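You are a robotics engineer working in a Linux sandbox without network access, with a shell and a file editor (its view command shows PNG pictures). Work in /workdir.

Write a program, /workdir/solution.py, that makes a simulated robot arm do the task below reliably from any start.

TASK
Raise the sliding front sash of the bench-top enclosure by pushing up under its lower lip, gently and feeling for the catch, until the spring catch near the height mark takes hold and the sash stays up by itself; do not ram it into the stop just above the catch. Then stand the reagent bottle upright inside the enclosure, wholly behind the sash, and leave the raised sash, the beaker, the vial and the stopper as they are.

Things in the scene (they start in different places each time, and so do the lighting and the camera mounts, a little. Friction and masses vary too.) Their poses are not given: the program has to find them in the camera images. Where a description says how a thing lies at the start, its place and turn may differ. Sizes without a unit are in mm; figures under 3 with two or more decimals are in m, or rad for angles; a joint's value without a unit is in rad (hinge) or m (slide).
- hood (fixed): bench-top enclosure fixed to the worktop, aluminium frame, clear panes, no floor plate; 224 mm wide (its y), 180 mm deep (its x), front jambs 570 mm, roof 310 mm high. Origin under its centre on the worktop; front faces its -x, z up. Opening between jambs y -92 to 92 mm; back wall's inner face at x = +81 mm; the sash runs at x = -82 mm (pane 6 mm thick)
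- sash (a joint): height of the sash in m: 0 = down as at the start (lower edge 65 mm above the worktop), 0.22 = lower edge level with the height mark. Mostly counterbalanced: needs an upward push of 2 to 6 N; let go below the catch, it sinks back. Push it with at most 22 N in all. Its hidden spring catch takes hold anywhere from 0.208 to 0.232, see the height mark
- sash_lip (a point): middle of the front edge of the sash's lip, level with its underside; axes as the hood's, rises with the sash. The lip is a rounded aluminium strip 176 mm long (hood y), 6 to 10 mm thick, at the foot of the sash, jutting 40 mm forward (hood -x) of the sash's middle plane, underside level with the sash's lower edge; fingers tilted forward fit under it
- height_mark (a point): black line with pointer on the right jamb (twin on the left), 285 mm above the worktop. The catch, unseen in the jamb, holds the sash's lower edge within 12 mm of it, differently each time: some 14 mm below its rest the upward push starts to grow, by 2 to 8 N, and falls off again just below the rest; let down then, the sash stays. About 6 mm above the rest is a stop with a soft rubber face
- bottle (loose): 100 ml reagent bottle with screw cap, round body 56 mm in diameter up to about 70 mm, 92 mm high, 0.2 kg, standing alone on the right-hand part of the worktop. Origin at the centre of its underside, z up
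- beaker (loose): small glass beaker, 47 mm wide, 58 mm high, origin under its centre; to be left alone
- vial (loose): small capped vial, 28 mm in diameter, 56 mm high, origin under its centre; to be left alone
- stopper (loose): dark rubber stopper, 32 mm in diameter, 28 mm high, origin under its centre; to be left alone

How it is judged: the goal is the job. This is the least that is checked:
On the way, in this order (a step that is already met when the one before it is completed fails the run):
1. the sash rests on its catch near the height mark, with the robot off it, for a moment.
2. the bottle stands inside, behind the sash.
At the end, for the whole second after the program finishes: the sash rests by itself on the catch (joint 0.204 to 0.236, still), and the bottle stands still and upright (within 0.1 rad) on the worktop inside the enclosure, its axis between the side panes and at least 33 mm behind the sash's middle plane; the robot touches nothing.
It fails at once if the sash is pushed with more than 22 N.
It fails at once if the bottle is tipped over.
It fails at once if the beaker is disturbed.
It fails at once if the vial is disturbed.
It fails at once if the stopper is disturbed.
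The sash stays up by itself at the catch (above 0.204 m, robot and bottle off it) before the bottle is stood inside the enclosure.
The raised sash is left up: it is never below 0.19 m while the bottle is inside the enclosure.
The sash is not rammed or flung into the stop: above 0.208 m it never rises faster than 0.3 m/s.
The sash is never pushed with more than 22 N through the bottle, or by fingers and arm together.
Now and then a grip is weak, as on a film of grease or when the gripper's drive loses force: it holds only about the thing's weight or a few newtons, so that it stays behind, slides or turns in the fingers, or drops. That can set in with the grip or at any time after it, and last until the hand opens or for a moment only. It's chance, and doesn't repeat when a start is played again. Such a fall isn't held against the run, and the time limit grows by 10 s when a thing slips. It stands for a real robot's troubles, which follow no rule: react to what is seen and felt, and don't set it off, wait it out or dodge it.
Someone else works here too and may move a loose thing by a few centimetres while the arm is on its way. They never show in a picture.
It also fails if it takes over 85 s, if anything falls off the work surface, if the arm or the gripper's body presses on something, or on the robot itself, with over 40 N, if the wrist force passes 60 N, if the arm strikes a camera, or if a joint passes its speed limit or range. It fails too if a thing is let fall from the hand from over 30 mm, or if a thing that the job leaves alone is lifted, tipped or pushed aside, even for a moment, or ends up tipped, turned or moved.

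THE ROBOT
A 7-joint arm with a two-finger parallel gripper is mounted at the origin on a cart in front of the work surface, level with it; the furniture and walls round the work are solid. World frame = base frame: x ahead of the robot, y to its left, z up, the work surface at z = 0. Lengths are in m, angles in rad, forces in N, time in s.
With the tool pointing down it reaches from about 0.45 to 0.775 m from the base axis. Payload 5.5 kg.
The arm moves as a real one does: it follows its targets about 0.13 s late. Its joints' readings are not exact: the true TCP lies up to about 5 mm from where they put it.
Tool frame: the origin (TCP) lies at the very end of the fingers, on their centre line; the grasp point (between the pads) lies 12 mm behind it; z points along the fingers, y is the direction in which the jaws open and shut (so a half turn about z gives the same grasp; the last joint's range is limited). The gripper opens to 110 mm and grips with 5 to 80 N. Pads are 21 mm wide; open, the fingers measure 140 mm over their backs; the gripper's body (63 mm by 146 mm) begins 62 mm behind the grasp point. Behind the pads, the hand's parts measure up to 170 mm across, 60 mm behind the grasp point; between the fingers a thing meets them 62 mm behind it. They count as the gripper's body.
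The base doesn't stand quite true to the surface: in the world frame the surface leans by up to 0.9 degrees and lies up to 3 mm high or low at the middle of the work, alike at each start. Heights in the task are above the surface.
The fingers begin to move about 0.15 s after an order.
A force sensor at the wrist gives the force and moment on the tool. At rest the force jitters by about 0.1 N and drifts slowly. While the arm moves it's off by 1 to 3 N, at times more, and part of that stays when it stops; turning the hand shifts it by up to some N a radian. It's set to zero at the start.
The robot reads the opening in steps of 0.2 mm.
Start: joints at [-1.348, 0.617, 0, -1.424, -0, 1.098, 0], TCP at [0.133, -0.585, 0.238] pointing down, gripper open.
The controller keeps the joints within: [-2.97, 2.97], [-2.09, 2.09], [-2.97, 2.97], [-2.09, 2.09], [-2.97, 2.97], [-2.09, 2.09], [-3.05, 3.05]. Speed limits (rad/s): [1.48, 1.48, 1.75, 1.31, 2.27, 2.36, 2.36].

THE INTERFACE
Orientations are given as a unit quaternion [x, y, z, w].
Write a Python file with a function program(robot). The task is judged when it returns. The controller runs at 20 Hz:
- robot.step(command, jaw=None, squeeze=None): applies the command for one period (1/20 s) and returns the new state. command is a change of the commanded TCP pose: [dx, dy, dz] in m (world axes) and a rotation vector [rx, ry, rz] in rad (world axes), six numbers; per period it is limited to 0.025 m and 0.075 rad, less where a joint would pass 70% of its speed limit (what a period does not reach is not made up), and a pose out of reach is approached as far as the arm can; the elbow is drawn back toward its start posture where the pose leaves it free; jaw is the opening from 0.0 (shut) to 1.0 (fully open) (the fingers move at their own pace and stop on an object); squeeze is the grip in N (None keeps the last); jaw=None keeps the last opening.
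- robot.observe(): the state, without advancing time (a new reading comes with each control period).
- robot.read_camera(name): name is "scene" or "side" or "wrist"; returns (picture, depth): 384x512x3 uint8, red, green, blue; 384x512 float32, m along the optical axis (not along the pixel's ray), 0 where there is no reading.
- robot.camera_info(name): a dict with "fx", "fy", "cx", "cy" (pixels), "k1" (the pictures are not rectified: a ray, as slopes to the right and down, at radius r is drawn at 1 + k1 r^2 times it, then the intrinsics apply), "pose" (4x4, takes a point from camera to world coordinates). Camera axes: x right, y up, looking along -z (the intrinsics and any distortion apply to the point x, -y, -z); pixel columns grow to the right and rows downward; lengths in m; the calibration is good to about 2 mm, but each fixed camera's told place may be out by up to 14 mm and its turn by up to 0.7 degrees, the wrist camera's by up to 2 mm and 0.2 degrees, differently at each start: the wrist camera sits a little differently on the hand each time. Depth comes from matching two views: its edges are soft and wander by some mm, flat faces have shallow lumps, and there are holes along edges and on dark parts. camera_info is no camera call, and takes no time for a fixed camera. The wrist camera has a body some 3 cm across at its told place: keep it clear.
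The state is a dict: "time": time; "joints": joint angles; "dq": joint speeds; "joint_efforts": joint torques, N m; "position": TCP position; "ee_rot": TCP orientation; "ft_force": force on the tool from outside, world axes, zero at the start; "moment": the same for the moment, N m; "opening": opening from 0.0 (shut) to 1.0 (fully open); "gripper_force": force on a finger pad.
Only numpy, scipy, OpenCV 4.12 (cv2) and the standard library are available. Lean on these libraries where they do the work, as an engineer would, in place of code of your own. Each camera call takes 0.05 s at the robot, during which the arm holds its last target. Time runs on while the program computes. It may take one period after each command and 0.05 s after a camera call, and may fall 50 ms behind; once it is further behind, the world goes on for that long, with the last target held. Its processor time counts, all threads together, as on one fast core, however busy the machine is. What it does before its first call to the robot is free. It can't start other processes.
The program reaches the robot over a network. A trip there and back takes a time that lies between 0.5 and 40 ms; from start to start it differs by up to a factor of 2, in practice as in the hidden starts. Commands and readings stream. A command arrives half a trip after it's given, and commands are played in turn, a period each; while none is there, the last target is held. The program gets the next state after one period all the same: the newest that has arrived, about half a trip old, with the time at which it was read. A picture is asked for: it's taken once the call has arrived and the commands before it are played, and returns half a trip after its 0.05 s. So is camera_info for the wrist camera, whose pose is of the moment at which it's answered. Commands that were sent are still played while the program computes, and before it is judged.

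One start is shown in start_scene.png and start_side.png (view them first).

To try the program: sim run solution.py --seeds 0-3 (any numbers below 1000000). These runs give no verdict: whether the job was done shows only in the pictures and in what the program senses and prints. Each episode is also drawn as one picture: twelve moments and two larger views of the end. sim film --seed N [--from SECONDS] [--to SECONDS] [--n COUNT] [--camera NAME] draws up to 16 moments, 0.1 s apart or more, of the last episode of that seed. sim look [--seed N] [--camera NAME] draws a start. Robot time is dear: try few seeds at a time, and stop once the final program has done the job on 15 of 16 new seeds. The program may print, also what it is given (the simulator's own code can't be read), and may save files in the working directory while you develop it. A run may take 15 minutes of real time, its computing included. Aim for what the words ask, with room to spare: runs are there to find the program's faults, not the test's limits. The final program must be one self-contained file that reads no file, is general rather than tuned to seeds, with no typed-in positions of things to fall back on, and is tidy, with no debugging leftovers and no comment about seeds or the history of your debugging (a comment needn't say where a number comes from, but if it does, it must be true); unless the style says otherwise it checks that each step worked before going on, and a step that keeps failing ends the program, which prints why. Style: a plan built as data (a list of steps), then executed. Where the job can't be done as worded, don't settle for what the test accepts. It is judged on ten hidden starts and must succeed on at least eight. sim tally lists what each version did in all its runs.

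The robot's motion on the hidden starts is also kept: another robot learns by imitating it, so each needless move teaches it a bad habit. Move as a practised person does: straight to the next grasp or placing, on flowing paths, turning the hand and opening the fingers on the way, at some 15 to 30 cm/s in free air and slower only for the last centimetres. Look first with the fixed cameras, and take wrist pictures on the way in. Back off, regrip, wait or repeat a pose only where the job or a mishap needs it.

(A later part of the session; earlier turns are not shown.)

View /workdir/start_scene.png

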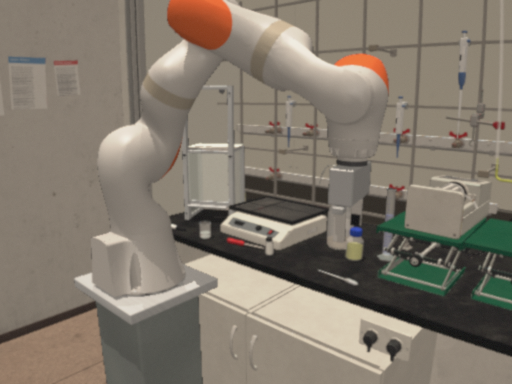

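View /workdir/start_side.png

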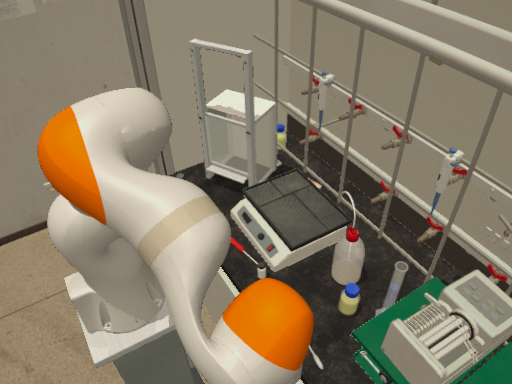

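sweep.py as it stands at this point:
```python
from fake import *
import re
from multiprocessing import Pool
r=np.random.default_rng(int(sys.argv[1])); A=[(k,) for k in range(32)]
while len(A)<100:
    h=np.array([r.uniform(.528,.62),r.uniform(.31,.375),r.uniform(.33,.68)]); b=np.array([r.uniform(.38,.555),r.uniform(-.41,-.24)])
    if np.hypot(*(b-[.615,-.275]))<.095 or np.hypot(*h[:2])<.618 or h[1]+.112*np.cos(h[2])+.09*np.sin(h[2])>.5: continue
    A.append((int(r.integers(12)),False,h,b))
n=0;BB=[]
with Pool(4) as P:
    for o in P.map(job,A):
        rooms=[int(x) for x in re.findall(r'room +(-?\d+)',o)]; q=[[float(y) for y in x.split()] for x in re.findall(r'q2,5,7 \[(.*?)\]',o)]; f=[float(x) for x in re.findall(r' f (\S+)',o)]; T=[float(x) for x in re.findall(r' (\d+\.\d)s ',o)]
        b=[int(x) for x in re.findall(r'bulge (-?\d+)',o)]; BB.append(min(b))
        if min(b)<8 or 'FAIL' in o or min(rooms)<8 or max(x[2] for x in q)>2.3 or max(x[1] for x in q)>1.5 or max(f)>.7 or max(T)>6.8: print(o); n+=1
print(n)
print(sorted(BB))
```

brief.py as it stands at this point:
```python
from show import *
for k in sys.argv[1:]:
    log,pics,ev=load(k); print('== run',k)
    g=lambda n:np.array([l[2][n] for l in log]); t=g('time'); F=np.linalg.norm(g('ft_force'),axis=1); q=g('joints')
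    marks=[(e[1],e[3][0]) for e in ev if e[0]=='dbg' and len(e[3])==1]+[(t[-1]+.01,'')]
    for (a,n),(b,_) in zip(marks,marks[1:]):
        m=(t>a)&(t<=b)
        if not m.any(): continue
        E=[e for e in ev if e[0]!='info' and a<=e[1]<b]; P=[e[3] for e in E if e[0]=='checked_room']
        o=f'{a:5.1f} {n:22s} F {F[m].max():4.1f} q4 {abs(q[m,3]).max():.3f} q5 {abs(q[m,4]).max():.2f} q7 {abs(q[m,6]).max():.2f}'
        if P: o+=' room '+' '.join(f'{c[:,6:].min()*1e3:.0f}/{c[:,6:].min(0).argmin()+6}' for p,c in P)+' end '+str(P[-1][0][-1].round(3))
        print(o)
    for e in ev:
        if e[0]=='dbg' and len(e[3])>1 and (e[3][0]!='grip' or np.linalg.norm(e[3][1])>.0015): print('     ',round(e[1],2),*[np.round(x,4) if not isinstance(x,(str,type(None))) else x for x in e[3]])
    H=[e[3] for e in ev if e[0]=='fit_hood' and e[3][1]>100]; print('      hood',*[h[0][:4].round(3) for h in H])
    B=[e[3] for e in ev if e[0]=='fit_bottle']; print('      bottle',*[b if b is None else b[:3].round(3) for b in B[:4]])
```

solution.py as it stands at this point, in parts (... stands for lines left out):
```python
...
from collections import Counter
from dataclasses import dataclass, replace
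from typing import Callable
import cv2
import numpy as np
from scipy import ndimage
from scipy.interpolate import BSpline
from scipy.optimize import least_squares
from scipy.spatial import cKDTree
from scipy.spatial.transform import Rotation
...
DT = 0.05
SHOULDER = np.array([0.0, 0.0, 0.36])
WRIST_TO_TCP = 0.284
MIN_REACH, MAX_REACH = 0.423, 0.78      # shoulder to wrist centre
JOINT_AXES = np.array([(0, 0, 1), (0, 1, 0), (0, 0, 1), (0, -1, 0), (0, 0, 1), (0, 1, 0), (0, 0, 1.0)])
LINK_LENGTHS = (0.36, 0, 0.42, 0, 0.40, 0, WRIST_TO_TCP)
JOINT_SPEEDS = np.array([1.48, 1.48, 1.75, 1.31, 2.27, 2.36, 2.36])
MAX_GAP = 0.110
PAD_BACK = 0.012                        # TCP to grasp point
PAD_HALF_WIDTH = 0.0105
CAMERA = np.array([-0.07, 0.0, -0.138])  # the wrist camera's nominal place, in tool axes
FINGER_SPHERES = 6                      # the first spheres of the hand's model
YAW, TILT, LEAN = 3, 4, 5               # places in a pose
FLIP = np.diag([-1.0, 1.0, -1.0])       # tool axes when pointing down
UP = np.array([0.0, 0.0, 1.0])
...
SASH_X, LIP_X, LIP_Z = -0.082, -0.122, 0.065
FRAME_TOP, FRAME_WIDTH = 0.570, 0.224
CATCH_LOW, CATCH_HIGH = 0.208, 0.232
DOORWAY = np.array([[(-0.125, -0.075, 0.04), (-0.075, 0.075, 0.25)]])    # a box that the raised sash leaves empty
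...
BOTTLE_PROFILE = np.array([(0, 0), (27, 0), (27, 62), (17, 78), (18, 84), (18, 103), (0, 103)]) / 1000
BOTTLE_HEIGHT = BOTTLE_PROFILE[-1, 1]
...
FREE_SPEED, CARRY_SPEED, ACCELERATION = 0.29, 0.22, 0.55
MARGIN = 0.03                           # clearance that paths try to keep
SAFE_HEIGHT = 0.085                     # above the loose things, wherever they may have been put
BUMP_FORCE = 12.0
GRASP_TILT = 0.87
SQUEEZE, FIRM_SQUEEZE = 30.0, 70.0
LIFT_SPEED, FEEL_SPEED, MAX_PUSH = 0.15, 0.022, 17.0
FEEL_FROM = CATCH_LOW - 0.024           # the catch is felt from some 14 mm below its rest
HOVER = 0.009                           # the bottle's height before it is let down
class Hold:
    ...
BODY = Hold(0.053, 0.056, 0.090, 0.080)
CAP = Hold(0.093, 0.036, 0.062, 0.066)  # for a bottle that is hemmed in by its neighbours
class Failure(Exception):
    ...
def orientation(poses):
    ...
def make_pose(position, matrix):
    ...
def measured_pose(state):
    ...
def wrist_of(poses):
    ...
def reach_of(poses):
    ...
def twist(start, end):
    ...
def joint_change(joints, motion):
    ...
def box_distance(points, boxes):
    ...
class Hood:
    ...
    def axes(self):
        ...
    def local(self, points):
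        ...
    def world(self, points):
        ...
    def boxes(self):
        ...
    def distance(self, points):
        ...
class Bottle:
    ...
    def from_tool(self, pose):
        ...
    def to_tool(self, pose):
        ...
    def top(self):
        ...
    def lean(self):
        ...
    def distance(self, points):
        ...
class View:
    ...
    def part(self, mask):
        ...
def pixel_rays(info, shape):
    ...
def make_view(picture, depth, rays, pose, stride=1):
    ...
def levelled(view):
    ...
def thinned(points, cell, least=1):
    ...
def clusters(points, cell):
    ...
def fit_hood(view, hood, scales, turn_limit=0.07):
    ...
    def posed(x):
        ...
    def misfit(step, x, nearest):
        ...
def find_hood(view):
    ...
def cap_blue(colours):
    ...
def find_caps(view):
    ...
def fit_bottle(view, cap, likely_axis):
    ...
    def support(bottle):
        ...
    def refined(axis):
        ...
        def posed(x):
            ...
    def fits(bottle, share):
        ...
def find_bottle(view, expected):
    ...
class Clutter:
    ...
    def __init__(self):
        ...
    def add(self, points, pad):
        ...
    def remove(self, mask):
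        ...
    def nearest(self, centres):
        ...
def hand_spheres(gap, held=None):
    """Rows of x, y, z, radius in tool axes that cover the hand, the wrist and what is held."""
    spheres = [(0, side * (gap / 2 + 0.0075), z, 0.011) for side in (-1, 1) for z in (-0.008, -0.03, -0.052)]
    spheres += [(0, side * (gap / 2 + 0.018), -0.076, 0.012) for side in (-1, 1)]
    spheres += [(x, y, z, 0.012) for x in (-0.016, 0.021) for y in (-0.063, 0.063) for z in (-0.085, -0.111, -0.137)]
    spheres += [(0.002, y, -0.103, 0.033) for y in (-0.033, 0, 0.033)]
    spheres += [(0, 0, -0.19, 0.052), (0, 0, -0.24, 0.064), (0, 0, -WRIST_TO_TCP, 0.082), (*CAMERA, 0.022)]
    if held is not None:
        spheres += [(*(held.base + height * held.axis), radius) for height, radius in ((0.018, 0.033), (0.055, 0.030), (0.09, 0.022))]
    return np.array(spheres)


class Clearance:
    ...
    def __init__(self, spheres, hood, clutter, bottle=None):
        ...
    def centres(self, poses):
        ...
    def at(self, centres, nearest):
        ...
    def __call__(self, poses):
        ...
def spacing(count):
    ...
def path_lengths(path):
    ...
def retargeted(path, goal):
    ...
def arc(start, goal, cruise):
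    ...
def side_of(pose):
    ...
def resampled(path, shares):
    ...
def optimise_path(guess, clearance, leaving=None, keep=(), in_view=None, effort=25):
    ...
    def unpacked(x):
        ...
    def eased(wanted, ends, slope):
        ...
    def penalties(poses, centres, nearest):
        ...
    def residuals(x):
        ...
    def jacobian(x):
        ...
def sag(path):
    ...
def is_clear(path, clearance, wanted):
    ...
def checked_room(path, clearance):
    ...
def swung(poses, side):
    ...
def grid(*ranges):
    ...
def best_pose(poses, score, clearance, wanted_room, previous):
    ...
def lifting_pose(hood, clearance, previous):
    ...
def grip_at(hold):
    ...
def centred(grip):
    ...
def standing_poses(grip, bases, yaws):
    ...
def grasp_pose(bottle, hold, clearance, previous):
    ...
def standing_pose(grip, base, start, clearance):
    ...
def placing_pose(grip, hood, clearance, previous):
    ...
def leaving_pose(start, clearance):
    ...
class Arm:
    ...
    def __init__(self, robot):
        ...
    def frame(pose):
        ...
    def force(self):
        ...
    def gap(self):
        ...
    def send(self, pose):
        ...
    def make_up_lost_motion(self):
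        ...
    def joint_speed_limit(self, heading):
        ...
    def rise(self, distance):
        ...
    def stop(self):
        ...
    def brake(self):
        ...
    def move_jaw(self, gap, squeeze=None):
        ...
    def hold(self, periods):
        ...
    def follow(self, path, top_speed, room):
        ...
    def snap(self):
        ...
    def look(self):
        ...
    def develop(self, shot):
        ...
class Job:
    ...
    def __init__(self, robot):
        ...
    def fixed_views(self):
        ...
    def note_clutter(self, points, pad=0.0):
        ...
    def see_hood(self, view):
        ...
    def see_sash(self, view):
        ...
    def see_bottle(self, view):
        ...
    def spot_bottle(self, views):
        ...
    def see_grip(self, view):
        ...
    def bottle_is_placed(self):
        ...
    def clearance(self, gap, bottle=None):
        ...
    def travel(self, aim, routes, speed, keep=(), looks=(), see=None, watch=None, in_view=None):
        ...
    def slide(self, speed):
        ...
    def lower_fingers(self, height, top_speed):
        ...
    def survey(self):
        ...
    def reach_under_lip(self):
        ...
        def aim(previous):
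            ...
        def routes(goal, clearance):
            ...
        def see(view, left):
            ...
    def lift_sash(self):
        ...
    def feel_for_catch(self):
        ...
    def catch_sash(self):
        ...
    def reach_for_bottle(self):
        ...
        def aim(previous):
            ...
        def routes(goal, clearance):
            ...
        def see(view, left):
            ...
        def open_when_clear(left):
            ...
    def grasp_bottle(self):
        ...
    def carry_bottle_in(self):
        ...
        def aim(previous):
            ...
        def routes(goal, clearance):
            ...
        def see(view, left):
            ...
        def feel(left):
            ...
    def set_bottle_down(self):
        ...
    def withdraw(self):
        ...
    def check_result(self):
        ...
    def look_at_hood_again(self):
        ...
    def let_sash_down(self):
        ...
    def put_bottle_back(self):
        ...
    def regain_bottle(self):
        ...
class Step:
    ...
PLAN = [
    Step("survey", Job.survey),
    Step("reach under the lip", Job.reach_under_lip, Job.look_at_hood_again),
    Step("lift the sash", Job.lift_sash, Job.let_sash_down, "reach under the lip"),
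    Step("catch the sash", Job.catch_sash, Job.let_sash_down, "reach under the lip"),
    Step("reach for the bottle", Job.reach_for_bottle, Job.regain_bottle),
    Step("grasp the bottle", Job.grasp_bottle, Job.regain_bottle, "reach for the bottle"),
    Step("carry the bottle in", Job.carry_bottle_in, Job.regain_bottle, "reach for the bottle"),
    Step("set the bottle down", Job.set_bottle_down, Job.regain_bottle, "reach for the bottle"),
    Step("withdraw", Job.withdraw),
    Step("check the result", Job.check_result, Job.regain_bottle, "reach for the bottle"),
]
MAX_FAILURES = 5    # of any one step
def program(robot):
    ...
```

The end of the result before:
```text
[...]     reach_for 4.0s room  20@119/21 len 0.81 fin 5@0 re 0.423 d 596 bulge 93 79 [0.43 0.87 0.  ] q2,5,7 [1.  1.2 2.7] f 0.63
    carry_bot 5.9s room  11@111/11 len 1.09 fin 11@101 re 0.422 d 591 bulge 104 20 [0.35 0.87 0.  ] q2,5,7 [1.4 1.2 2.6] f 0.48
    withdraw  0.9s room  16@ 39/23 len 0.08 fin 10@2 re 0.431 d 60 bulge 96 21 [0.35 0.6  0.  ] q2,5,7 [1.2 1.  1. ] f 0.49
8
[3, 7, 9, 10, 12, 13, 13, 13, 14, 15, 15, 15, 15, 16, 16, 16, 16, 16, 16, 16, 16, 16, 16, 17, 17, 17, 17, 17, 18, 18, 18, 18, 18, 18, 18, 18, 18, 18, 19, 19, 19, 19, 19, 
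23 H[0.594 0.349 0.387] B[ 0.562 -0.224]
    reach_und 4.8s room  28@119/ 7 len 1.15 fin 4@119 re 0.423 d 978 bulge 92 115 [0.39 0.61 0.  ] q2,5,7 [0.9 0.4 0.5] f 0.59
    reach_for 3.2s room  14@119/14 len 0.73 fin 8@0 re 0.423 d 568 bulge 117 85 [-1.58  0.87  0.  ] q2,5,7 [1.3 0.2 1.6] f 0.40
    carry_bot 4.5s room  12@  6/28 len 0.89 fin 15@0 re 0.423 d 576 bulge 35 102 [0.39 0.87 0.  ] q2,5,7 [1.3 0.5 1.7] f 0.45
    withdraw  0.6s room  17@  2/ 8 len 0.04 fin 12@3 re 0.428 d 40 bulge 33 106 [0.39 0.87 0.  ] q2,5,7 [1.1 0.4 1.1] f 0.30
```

```bash
cd /workdir && sed -i 's/-WRIST_TO_TCP, 0.082)/-WRIST_TO_TCP, 0.09)/' base.py && cat base.py job.py > solution.py; export OMP_NUM_THREADS=1; python3 sweep.py 2 | cut -c1-170
```

```text
11 H[0.532 0.338 0.353] B[ 0.526 -0.364]
    reach_und 5.4s room  21@ 80/25 len 1.26 fin 3@119 re 0.423 d 971 bulge 25 91 [0.35 0.67 0.28] q2,5,7 [0.9 1.6 2.4] f 0.59
    reach_for 4.9s room  20@ 33/26 len 1.04 fin 2@0 re 0.423 d 718 bulge 75 63 [0.29 0.87 0.  ] q2,5,7 [1.1 1.  2.3] f 0.57
    carry_bot 6.5s room  11@ 58/25 len 1.29 fin 19@106 re 0.422 d 697 bulge 63 2 [0.35 0.87 0.  ] q2,5,7 [1.1 2.  2.3] f 0.61
    withdraw  0.5s room  17@ 39/25 len 0.03 fin 10@6 re 0.425 d 20 bulge 58 55 [0.35 0.78 0.  ] q2,5,7 [0.9 0.4 0.1] f 0.24
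21 H[0.529 0.322 0.368] B[ 0.491 -0.38 ]
    reach_und 5.9s room  20@ 79/25 len 1.29 fin 3@119 re 0.423 d 954 bulge 41 76 [0.37 0.72 0.42] q2,5,7 [1.2 0.7 1.9] f 0.61
    reach_for 4.7s room  20@119/11 len 1.10 fin -3@0 re 0.423 d 723 bulge 74 36 [-1.31  0.87  0.  ] q2,5,7 [1.  1.3 1.4] f 0.64
    carry_bot 5.5s room  13@115/ 8 len 1.08 fin 17@106 re 0.422 d 699 bulge 64 24 [0.22 0.87 0.  ] q2,5,7 [1.  2.3 0.9] f 0.49
    withdraw  0.4s room  12@ 39/25 len 0.02 fin 10@12 re 0.425 d 10 bulge 58 46 [0.22 0.81 0.  ] q2,5,7 [0.9 0.5 0.1] f 0.20
0 H[0.532 0.329 0.655] B[ 0.517 -0.408]
    reach_und 5.4s room  10@118/26 len 1.22 fin 3@119 re 0.422 d 928 bulge 31 76 [0.65 0.58 0.7 ] q2,5,7 [1.2 0.5 1.5] f 0.60
    reach_for 4.2s room  10@  2/26 len 0.97 fin -9@0 re 0.423 d 724 bulge 54 19 [-1.02  0.87  0.  ] q2,5,7 [1.1 0.5 1.1] f 0.61
    carry_bot 6.7s room  12@113/11 len 1.25 fin 14@106 re 0.422 d 744 bulge 90 22 [0.65 0.87 0.  ] q2,5,7 [1.3 1.4 1.1] f 0.78
    withdraw  0.4s room   9@ 39/25 len 0.02 fin 10@12 re 0.425 d 10 bulge 83 20 [0.65 0.81 0.  ] q2,5,7 [1.  0.2 0.7] f 0.24
10 H[0.55  0.32  0.467] B[ 0.48  -0.247]
    reach_und 5.6s room  20@119/26 len 1.23 fin 3@119 re 0.423 d 946 bulge 57 79 [0.47 0.7  0.49] q2,5,7 [1.2 0.4 1.6] f 0.60
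    reach_for 4.5s room  20@  0/26 len 0.85 fin -5@0 re 0.423 d 560 bulge 85 71 [0.47 0.87 0.  ] q2,5,7 [1.1 1.  2.5] f 0.62
    carry_bot 5.7s room  11@110/11 len 1.01 fin 11@102 re 0.422 d 562 bulge 104 20 [0.47 0.87 0.  ] q2,5,7 [1.3 0.9 2.4] f 0.43
    withdraw  0.4s room  17@ 22/12 len 0.01 fin 10@12 re 0.426 d 10 bulge 103 21 [0.47 0.84 0.  ] q2,5,7 [1.2 0.5 1. ] f 0.28
8 H[0.545 0.33  0.35 ] B[ 0.512 -0.348]
    reach_und 5.8s room  21@ 80/25 len 1.27 fin 3@119 re 0.423 d 967 bulge 47 69 [0.35 0.67 0.28] q2,5,7 [1.1 0.5 1.7] f 0.60
    reach_for 4.3s room  20@119/21 len 0.93 fin 2@0 re 0.423 d 690 bulge 83 61 [0.3  0.87 0.  ] q2,5,7 [1.1 1.2 2.5] f 0.62
    carry_bot 6.2s room  14@114/ 8 len 1.19 fin 20@105 re 0.422 d 673 bulge 66 8 [0.35 0.87 0.  ] q2,5,7 [1.1 1.8 2.5] f 0.88
    withdraw  0.7s room  16@ 39/25 len 0.05 fin 10@3 re 0.425 d 40 bulge 60 54 [0.35 0.69 0.  ] q2,5,7 [0.9 0.4 0.1] f 0.31
10 H[0.568 0.324 0.643] B[ 0.433 -0.249]
    reach_und 5.4s room  19@119/26 len 1.19 fin 4@119 re 0.422 d 937 bulge 70 80 [0.64 0.7  0.7 ] q2,5,7 [1.4 0.2 1.2] f 0.60
    reach_for 4.9s room  19@  0/26 len 0.90 fin -12@0 re 0.423 d 541 bulge 78 91 [0.58 0.87 0.  ] q2,5,7 [1.  0.9 2.5] f 0.59
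    carry_bot 4.4s room  14@113/11 len 0.84 fin 21@102 re 0.423 d 578 bulge 112 15 [0.64 0.87 0.  ] q2,5,7 [1.4 0.9 2.5] f 0.50
    withdraw  0.9s room  15@ 34/14 len 0.08 fin 10@2 re 0.426 d 70 bulge 112 15 [0.64 0.6  0.  ] q2,5,7 [1.3 0.7 1.3] f 0.58
5 H[0.534 0.33  0.584] B[ 0.399 -0.331]
    reach_und 5.4s room  21@119/ 7 len 1.21 fin 4@119 re 0.423 d 938 bulge 31 95 [0.58 0.75 0.7 ] q2,5,7 [1.3 0.8 1.9] f 0.60
    reach_for 3.5s room  20@119/21 len 0.80 fin -13@0 re 0.423 d 650 bulge 40 58 [-1.69  0.87  0.  ] q2,5,7 [1.3 0.7 1.7] f 0.55
    carry_bot 5.7s room  10@102/19 len 1.02 fin 10@101 re 0.422 d 680 bulge 17 50 [0.58 0.87 0.  ] q2,5,7 [1.3 0.5 2. ] f 0.41
    withdraw  0.5s room   7@ 39/25 len 0.03 fin 10@13 re 0.425 d 10 bulge 11 89 [0.58 0.78 0.  ] q2,5,7 [1.2 0.5 1. ] f 0.35
7
[11, 13, 14, 14, 15, 15, 15, 15, 16, 16, 16, 16, 16, 17, 17, 17, 17, 17, 17, 18, 18, 18, 18, 18, 18, 18, 18, 18, 18, 18, 18, 19, 19, 19, 19, 19, 19, 19, 19, 19, 19, 20, 2
```

```bash
cd /workdir && cat base.py job.py > solution.py; ls data/r_*.pkl | wc -l; sim run dev.py --seeds 22-24; sim run dev.py --seeds 28-30; python3 brief.py 30 31 32 33 34 35 | grep -v " grip "
```

```text
30
seed 22: ran (24.32 s, 0.75 s of it while the program computed)
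  peaks (forces smoothed over 0.04 s; joint_speed as a share of its limit): {'wrist_N': 13.64, 'joint_speed': 0.63}
  printed:
    Done: the sash is on its catch and the bottle stands inside.
    saved 31
seed 23: ran (22.3 s, 0.92 s of it while the program computed)
  peaks (forces smoothed over 0.04 s; joint_speed as a share of its limit): {'wrist_N': 13.57, 'joint_speed': 0.59}; upsets: ['bottle was moved 27 mm at 2.2 s']
  printed:
    Done: the sash is on its catch and the bottle stands inside.
    saved 30
seed 24: ran (24.47 s, 0.77 s of it while the program computed)
  peaks (forces smoothed over 0.04 s; joint_speed as a share of its limit): {'wrist_N': 12.76, 'joint_speed': 0.7}; upsets: ['bottle was moved 35 mm at 1.8 s']
  printed:
    Done: the sash is on its catch and the bottle stands inside.
    saved 32
seed 22 drawn, picture: /workdir/pics/film_67_22.png
seed 23 drawn, picture: /workdir/pics/film_67_23.png
seed 24 drawn, picture: /workdir/pics/film_67_24.png
3 run
seed 28: ran (24.21 s, 0.62 s of it while the program computed)
  peaks (forces smoothed over 0.04 s; joint_speed as a share of its limit): {'wrist_N': 12.45, 'joint_speed': 0.58}
  printed:
    Done: the sash is on its catch and the bottle stands inside.
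    saved 33
seed 29: ran (24.31 s, 0.94 s of it while the program computed)
  peaks (forces smoothed over 0.04 s; joint_speed as a share of its limit): {'wrist_N': 13.67, 'joint_speed': 0.57}
  printed:
    Done: the sash is on its catch and the bottle stands inside.
    saved 35
seed 30: ran (23.36 s, 0.58 s of it while the program computed)
  peaks (forces smoothed over 0.04 s; joint_speed as a share of its limit): {'wrist_N': 20.65, 'joint_speed': 0.57}
  printed:
    Done: the sash is on its catch and the bottle stands inside.
    saved 34
seed 28 drawn, picture: /workdir/pics/film_70_28.png
seed 29 drawn, picture: /workdir/pics/film_70_29.png
seed 30 drawn, picture: /workdir/pics/film_70_30.png
3 run
== run 30
  0.0 reach under the lip    F  6.2 q4 2.056 q5 0.54 q7 0.85 room 29/7 31/6 31/6 end [0.485 0.354 0.037 0.384 0.696 0.   ]
  5.8 lift the sash          F  9.6 q4 2.051 q5 0.29 q7 0.81
  7.7 catch the sash         F 14.5 q4 2.030 q5 0.30 q7 0.66
  9.9 reach for the bottle   F  4.6 q4 2.058 q5 0.28 q7 1.65 room 13/14 13/14 12/14 13/14 end [ 0.562 -0.231  0.084 -1.575  0.87   0.   ]
 13.7 grasp the bottle       F  1.5 q4 1.603 q5 0.03 q7 1.70
 14.0 carry the bottle in    F  4.5 q4 2.058 q5 0.71 q7 1.99 room 13/14 16/8 16/8 end [0.594 0.346 0.098 0.393 0.87  0.   ]
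 18.9 set the bottle down    F 14.2 q4 1.896 q5 0.62 q7 1.51
 19.9 withdraw               F  3.4 q4 2.039 q5 0.53 q7 1.18 room 15/26 end [ 0.52   0.315  0.098  0.393  0.72  -0.   ]
 20.8 check the result       F  2.5 q4 2.042 q5 0.53 q7 1.02
      7.65 touch 0.0106
      9.5 catch 0.198 0.2146 8.265 5.2931
      9.95 sash 0.212 0.0153
      19.62 down -0.0085 [-1.542  -0.6626  9.4064]
      20.82 final [-0.0272  0.0003  0.0009]
      hood [0.594 0.349 0.001 0.396] [0.609 0.351 0.004 0.377] [0.609 0.35  0.006 0.384] [0.609 0.35  0.005 0.378] [0.609 0.352 0.006 0.393]
      bottle [ 0.56  -0.222  0.001] [ 0.556 -0.225 -0.001] [ 0.558 -0.222 -0.002] [ 0.559 -0.221 -0.001]
== run 31
  0.0 reach under the lip    F  5.4 q4 2.059 q5 0.92 q7 1.96 room 21/7 21/7 21/7 end [0.42  0.309 0.033 0.583 0.724 0.7  ]
  6.2 lift the sash          F 10.3 q4 2.042 q5 0.93 q7 1.96
  8.1 catch the sash         F 12.6 q4 2.040 q5 0.98 q7 1.57
 11.0 reach for the bottle   F  3.7 q4 2.059 q5 0.99 q7 2.06 room 18/19 18/19 20/23 19/23 end [ 0.436 -0.305  0.04  -1.794  0.87   0.   ]
 14.8 grasp the bottle       F  3.1 q4 1.797 q5 0.35 q7 2.08
 15.2 carry the bottle in    F  4.4 q4 2.060 q5 1.17 q7 2.64 room 11/8 10/8 15/8 end [0.539 0.324 0.057 0.584 0.87  0.   ]
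 21.3 set the bottle down    F 15.0 q4 2.044 q5 0.49 q7 1.47
 22.5 withdraw               F  1.8 q4 2.043 q5 0.55 q7 1.26 room 17/9 end [ 0.53   0.319  0.055  0.584  0.81  -0.   ]
 22.9 check the result       F  0.9 q4 2.044 q5 0.56 q7 1.24
      8.12 touch 0.0131
      10.52 catch 0.2125 0.2277 7.9485 5.3096
      10.97 sash 0.2291 0.0193
      22.19 down -0.0093 [-2.2649 -1.1358  4.4779]
      22.94 final [-0.0186 -0.0009 -0.0006]
      hood [0.536 0.322 0.002 0.571] [0.542 0.328 0.    0.566] [0.541 0.329 0.001 0.583] [0.543 0.327 0.003 0.578] [0.543 0.327 0.005 0.584]
      bottle [ 0.443 -0.29  -0.003] [ 0.44  -0.292 -0.005] [ 0.442 -0.294 -0.004] [ 0.442 -0.295 -0.005]
== run 32
  0.0 reach under the lip    F  4.0 q4 2.058 q5 1.52 q7 2.36 room 21/7 20/7 20/7 end [0.439 0.314 0.033 0.537 0.724 0.56 ]
  6.0 lift the sash          F 11.2 q4 2.054 q5 1.53 q7 2.36
  7.8 catch the sash         F 12.9 q4 2.050 q5 1.21 q7 1.72
 10.6 reach for the bottle   F  3.6 q4 2.059 q5 1.18 q7 2.34 room 20/21 20/21 20/21 20/21 end [ 0.421 -0.379  0.04  -1.62   0.87   0.   ]
 14.4 grasp the bottle       F  2.8 q4 1.892 q5 0.83 q7 2.34
 14.8 carry the bottle in    F  5.4 q4 2.064 q5 2.95 q7 3.04 room 13/8 14/8 14/8 end [0.56  0.323 0.057 0.532 0.87  0.   ]
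 20.7 set the bottle down    F 10.5 q4 2.005 q5 2.95 q7 2.79
 22.1 withdraw               F  2.4 q4 2.053 q5 2.86 q7 2.59 room 15/25 end [0.506 0.291 0.078 0.515 0.6   0.001]
 23.0 check the result       F  0.5 q4 2.053 q5 2.46 q7 2.35
      7.75 touch 0.0086
      10.15 catch 0.2149 0.231 8.0962 3.4859
      10.6 sash 0.2303 0.0177
      21.79 down -0.0095 [-1.6932  0.0751  6.8424]
      23.04 final [-0.0226  0.0001 -0.0007]
      hood [ 0.557  0.309 -0.     0.519] [0.558 0.323 0.    0.562] [0.562 0.328 0.    0.537] [0.564 0.325 0.004 0.529] [0.564 0.324 0.005 0.532]
      bottle [ 0.427 -0.366 -0.005] [ 0.423 -0.371 -0.007] [ 0.423 -0.373 -0.006] [ 0.423 -0.373 -0.006]
== run 33
  0.0 reach under the lip    F  3.7 q4 2.050 q5 0.51 q7 0.72 room 32/26 32/26 32/7 end [0.516 0.327 0.036 0.357 0.724 0.   ]
  5.5 lift the sash          F  9.0 q4 2.046 q5 0.24 q7 0.71
  7.3 catch the sash         F 12.2 q4 2.027 q5 0.25 q7 0.58
 10.1 reach for the bottle   F  5.5 q4 2.058 q5 0.24 q7 1.50 room 20/10 20/10 20/16 20/16 end [ 0.564 -0.392  0.041  0.232  0.87   0.   ]
 14.8 grasp the bottle       F  1.9 q4 1.569 q5 0.09 q7 1.54
 15.2 carry the bottle in    F  5.6 q4 2.061 q5 0.64 q7 1.55 room 15/11 15/11 14/11 15/11 end [0.618 0.364 0.059 0.352 0.87  0.   ]
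 20.8 set the bottle down    F 11.1 q4 1.778 q5 0.64 q7 0.78
 21.8 withdraw               F  2.7 q4 2.003 q5 0.52 q7 0.41 room 17/11 end [0.543 0.336 0.081 0.352 0.87  0.   ]
 22.7 check the result       F  0.8 q4 2.007 q5 0.43 q7 0.17
      7.32 touch 0.0106
      9.67 catch 0.2135 0.2299 8.2473 3.4998
      10.12 sash 0.2297 0.0176
      21.52 down -0.0086 [-1.5219 -0.735   7.9227]
      22.77 final [-0.0162  0.0005  0.0007]
      hood [0.618 0.369 0.001 0.353] [0.624 0.365 0.003 0.327] [0.621 0.366 0.004 0.357] [0.62  0.365 0.003 0.344] [0.621 0.366 0.005 0.365] [0.623 0.366 0.006 0.352]
      bottle [ 0.559 -0.391 -0.003] [ 0.558 -0.392 -0.004] [ 0.555 -0.388  0.016] [0.531 0.047 0.156]
== run 34
  0.0 reach under the lip    F  5.0 q4 2.058 q5 0.53 q7 1.60 room 20/7 20/7 18/26 end [0.443 0.313 0.032 0.563 0.696 0.56 ]
  6.0 lift the sash          F 10.9 q4 2.052 q5 0.64 q7 1.54
  7.9 catch the sash         F 13.8 q4 2.046 q5 0.70 q7 1.24
 10.2 reach for the bottle   F  4.2 q4 2.059 q5 0.70 q7 1.71 room 20/26 20/21 20/21 20/21 end [ 0.465 -0.368  0.04  -1.558  0.87   0.   ]
 14.1 grasp the bottle       F  1.9 q4 1.818 q5 0.17 q7 1.73
 14.4 carry the bottle in    F  5.3 q4 2.060 q5 0.62 q7 2.06 room 13/8 13/8 14/8 end [0.563 0.326 0.057 0.563 0.87  0.   ]
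 19.9 set the bottle down    F 21.9 q4 1.982 q5 0.51 q7 1.37
 21.1 withdraw               F  2.9 q4 2.046 q5 0.83 q7 1.07 room 17/14 end [0.504 0.289 0.056 0.563 0.6   0.   ]
 21.9 check the result       F  0.9 q4 2.047 q5 0.83 q7 1.06
      7.88 touch 0.0132
      9.78 catch 0.2015 0.2166 8.3238 4.717
      10.22 sash 0.2168 0.0181
      20.78 down -0.0093 [-3.7262 -2.367  12.7267]
      21.98 final [-0.0186  0.0013 -0.0001]
      hood [0.569 0.331 0.001 0.558] [ 0.567  0.33  -0.     0.53 ] [ 0.565  0.331 -0.     0.563] [0.568 0.33  0.003 0.558] [0.567 0.329 0.004 0.563]
      bottle [ 0.462 -0.36  -0.004] [ 0.462 -0.361 -0.006] [ 0.462 -0.361 -0.006] [ 0.463 -0.361 -0.006]
== run 35
  0.0 reach under the lip    F  6.4 q4 2.060 q5 0.45 q7 1.34 room 18/11 20/26 20/26 end [0.453 0.338 0.029 0.448 0.556 0.07 ]
  6.8 lift the sash          F 10.7 q4 2.054 q5 0.45 q7 1.00
  8.8 catch the sash         F 14.3 q4 2.022 q5 0.42 q7 0.70
 11.2 reach for the bottle   F  5.1 q4 2.058 q5 0.41 q7 1.55 room 11/21 20/21 20/21 20/21 end [ 0.423 -0.358  0.04  -1.589  0.87   0.   ]
 15.2 grasp the bottle       F  2.4 q4 1.926 q5 0.06 q7 1.58
 15.5 carry the bottle in    F  6.8 q4 2.059 q5 0.46 q7 1.78 room 14/8 14/8 16/8 end [0.573 0.339 0.057 0.451 0.87  0.   ]
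 20.9 set the bottle down    F 14.2 q4 1.938 q5 0.47 q7 1.34
 21.9 withdraw               F  3.5 q4 2.036 q5 0.64 q7 1.02 room 17/12 end [0.501 0.304 0.079 0.451 0.6   0.   ]
 22.8 check the result       F  2.4 q4 2.037 q5 0.65 q7 0.94
      8.79 touch 0.0151
      10.74 catch 0.2023 0.2187 7.6993 4.6425
      11.19 sash 0.2177 0.0173
      21.55 down -0.0082 [-2.0458 -1.298   4.9185]
      22.85 final [-0.0185 -0.      0.0013]
      hood [ 0.58   0.348 -0.     0.444] [ 0.576  0.344 -0.     0.443] [0.577 0.342 0.003 0.448] [0.579 0.343 0.002 0.451] [0.579 0.342 0.004 0.451]
      bottle [ 0.418 -0.354 -0.005] [ 0.42  -0.354 -0.006] [ 0.423 -0.354 -0.005] [ 0.424 -0.347  0.017]
```

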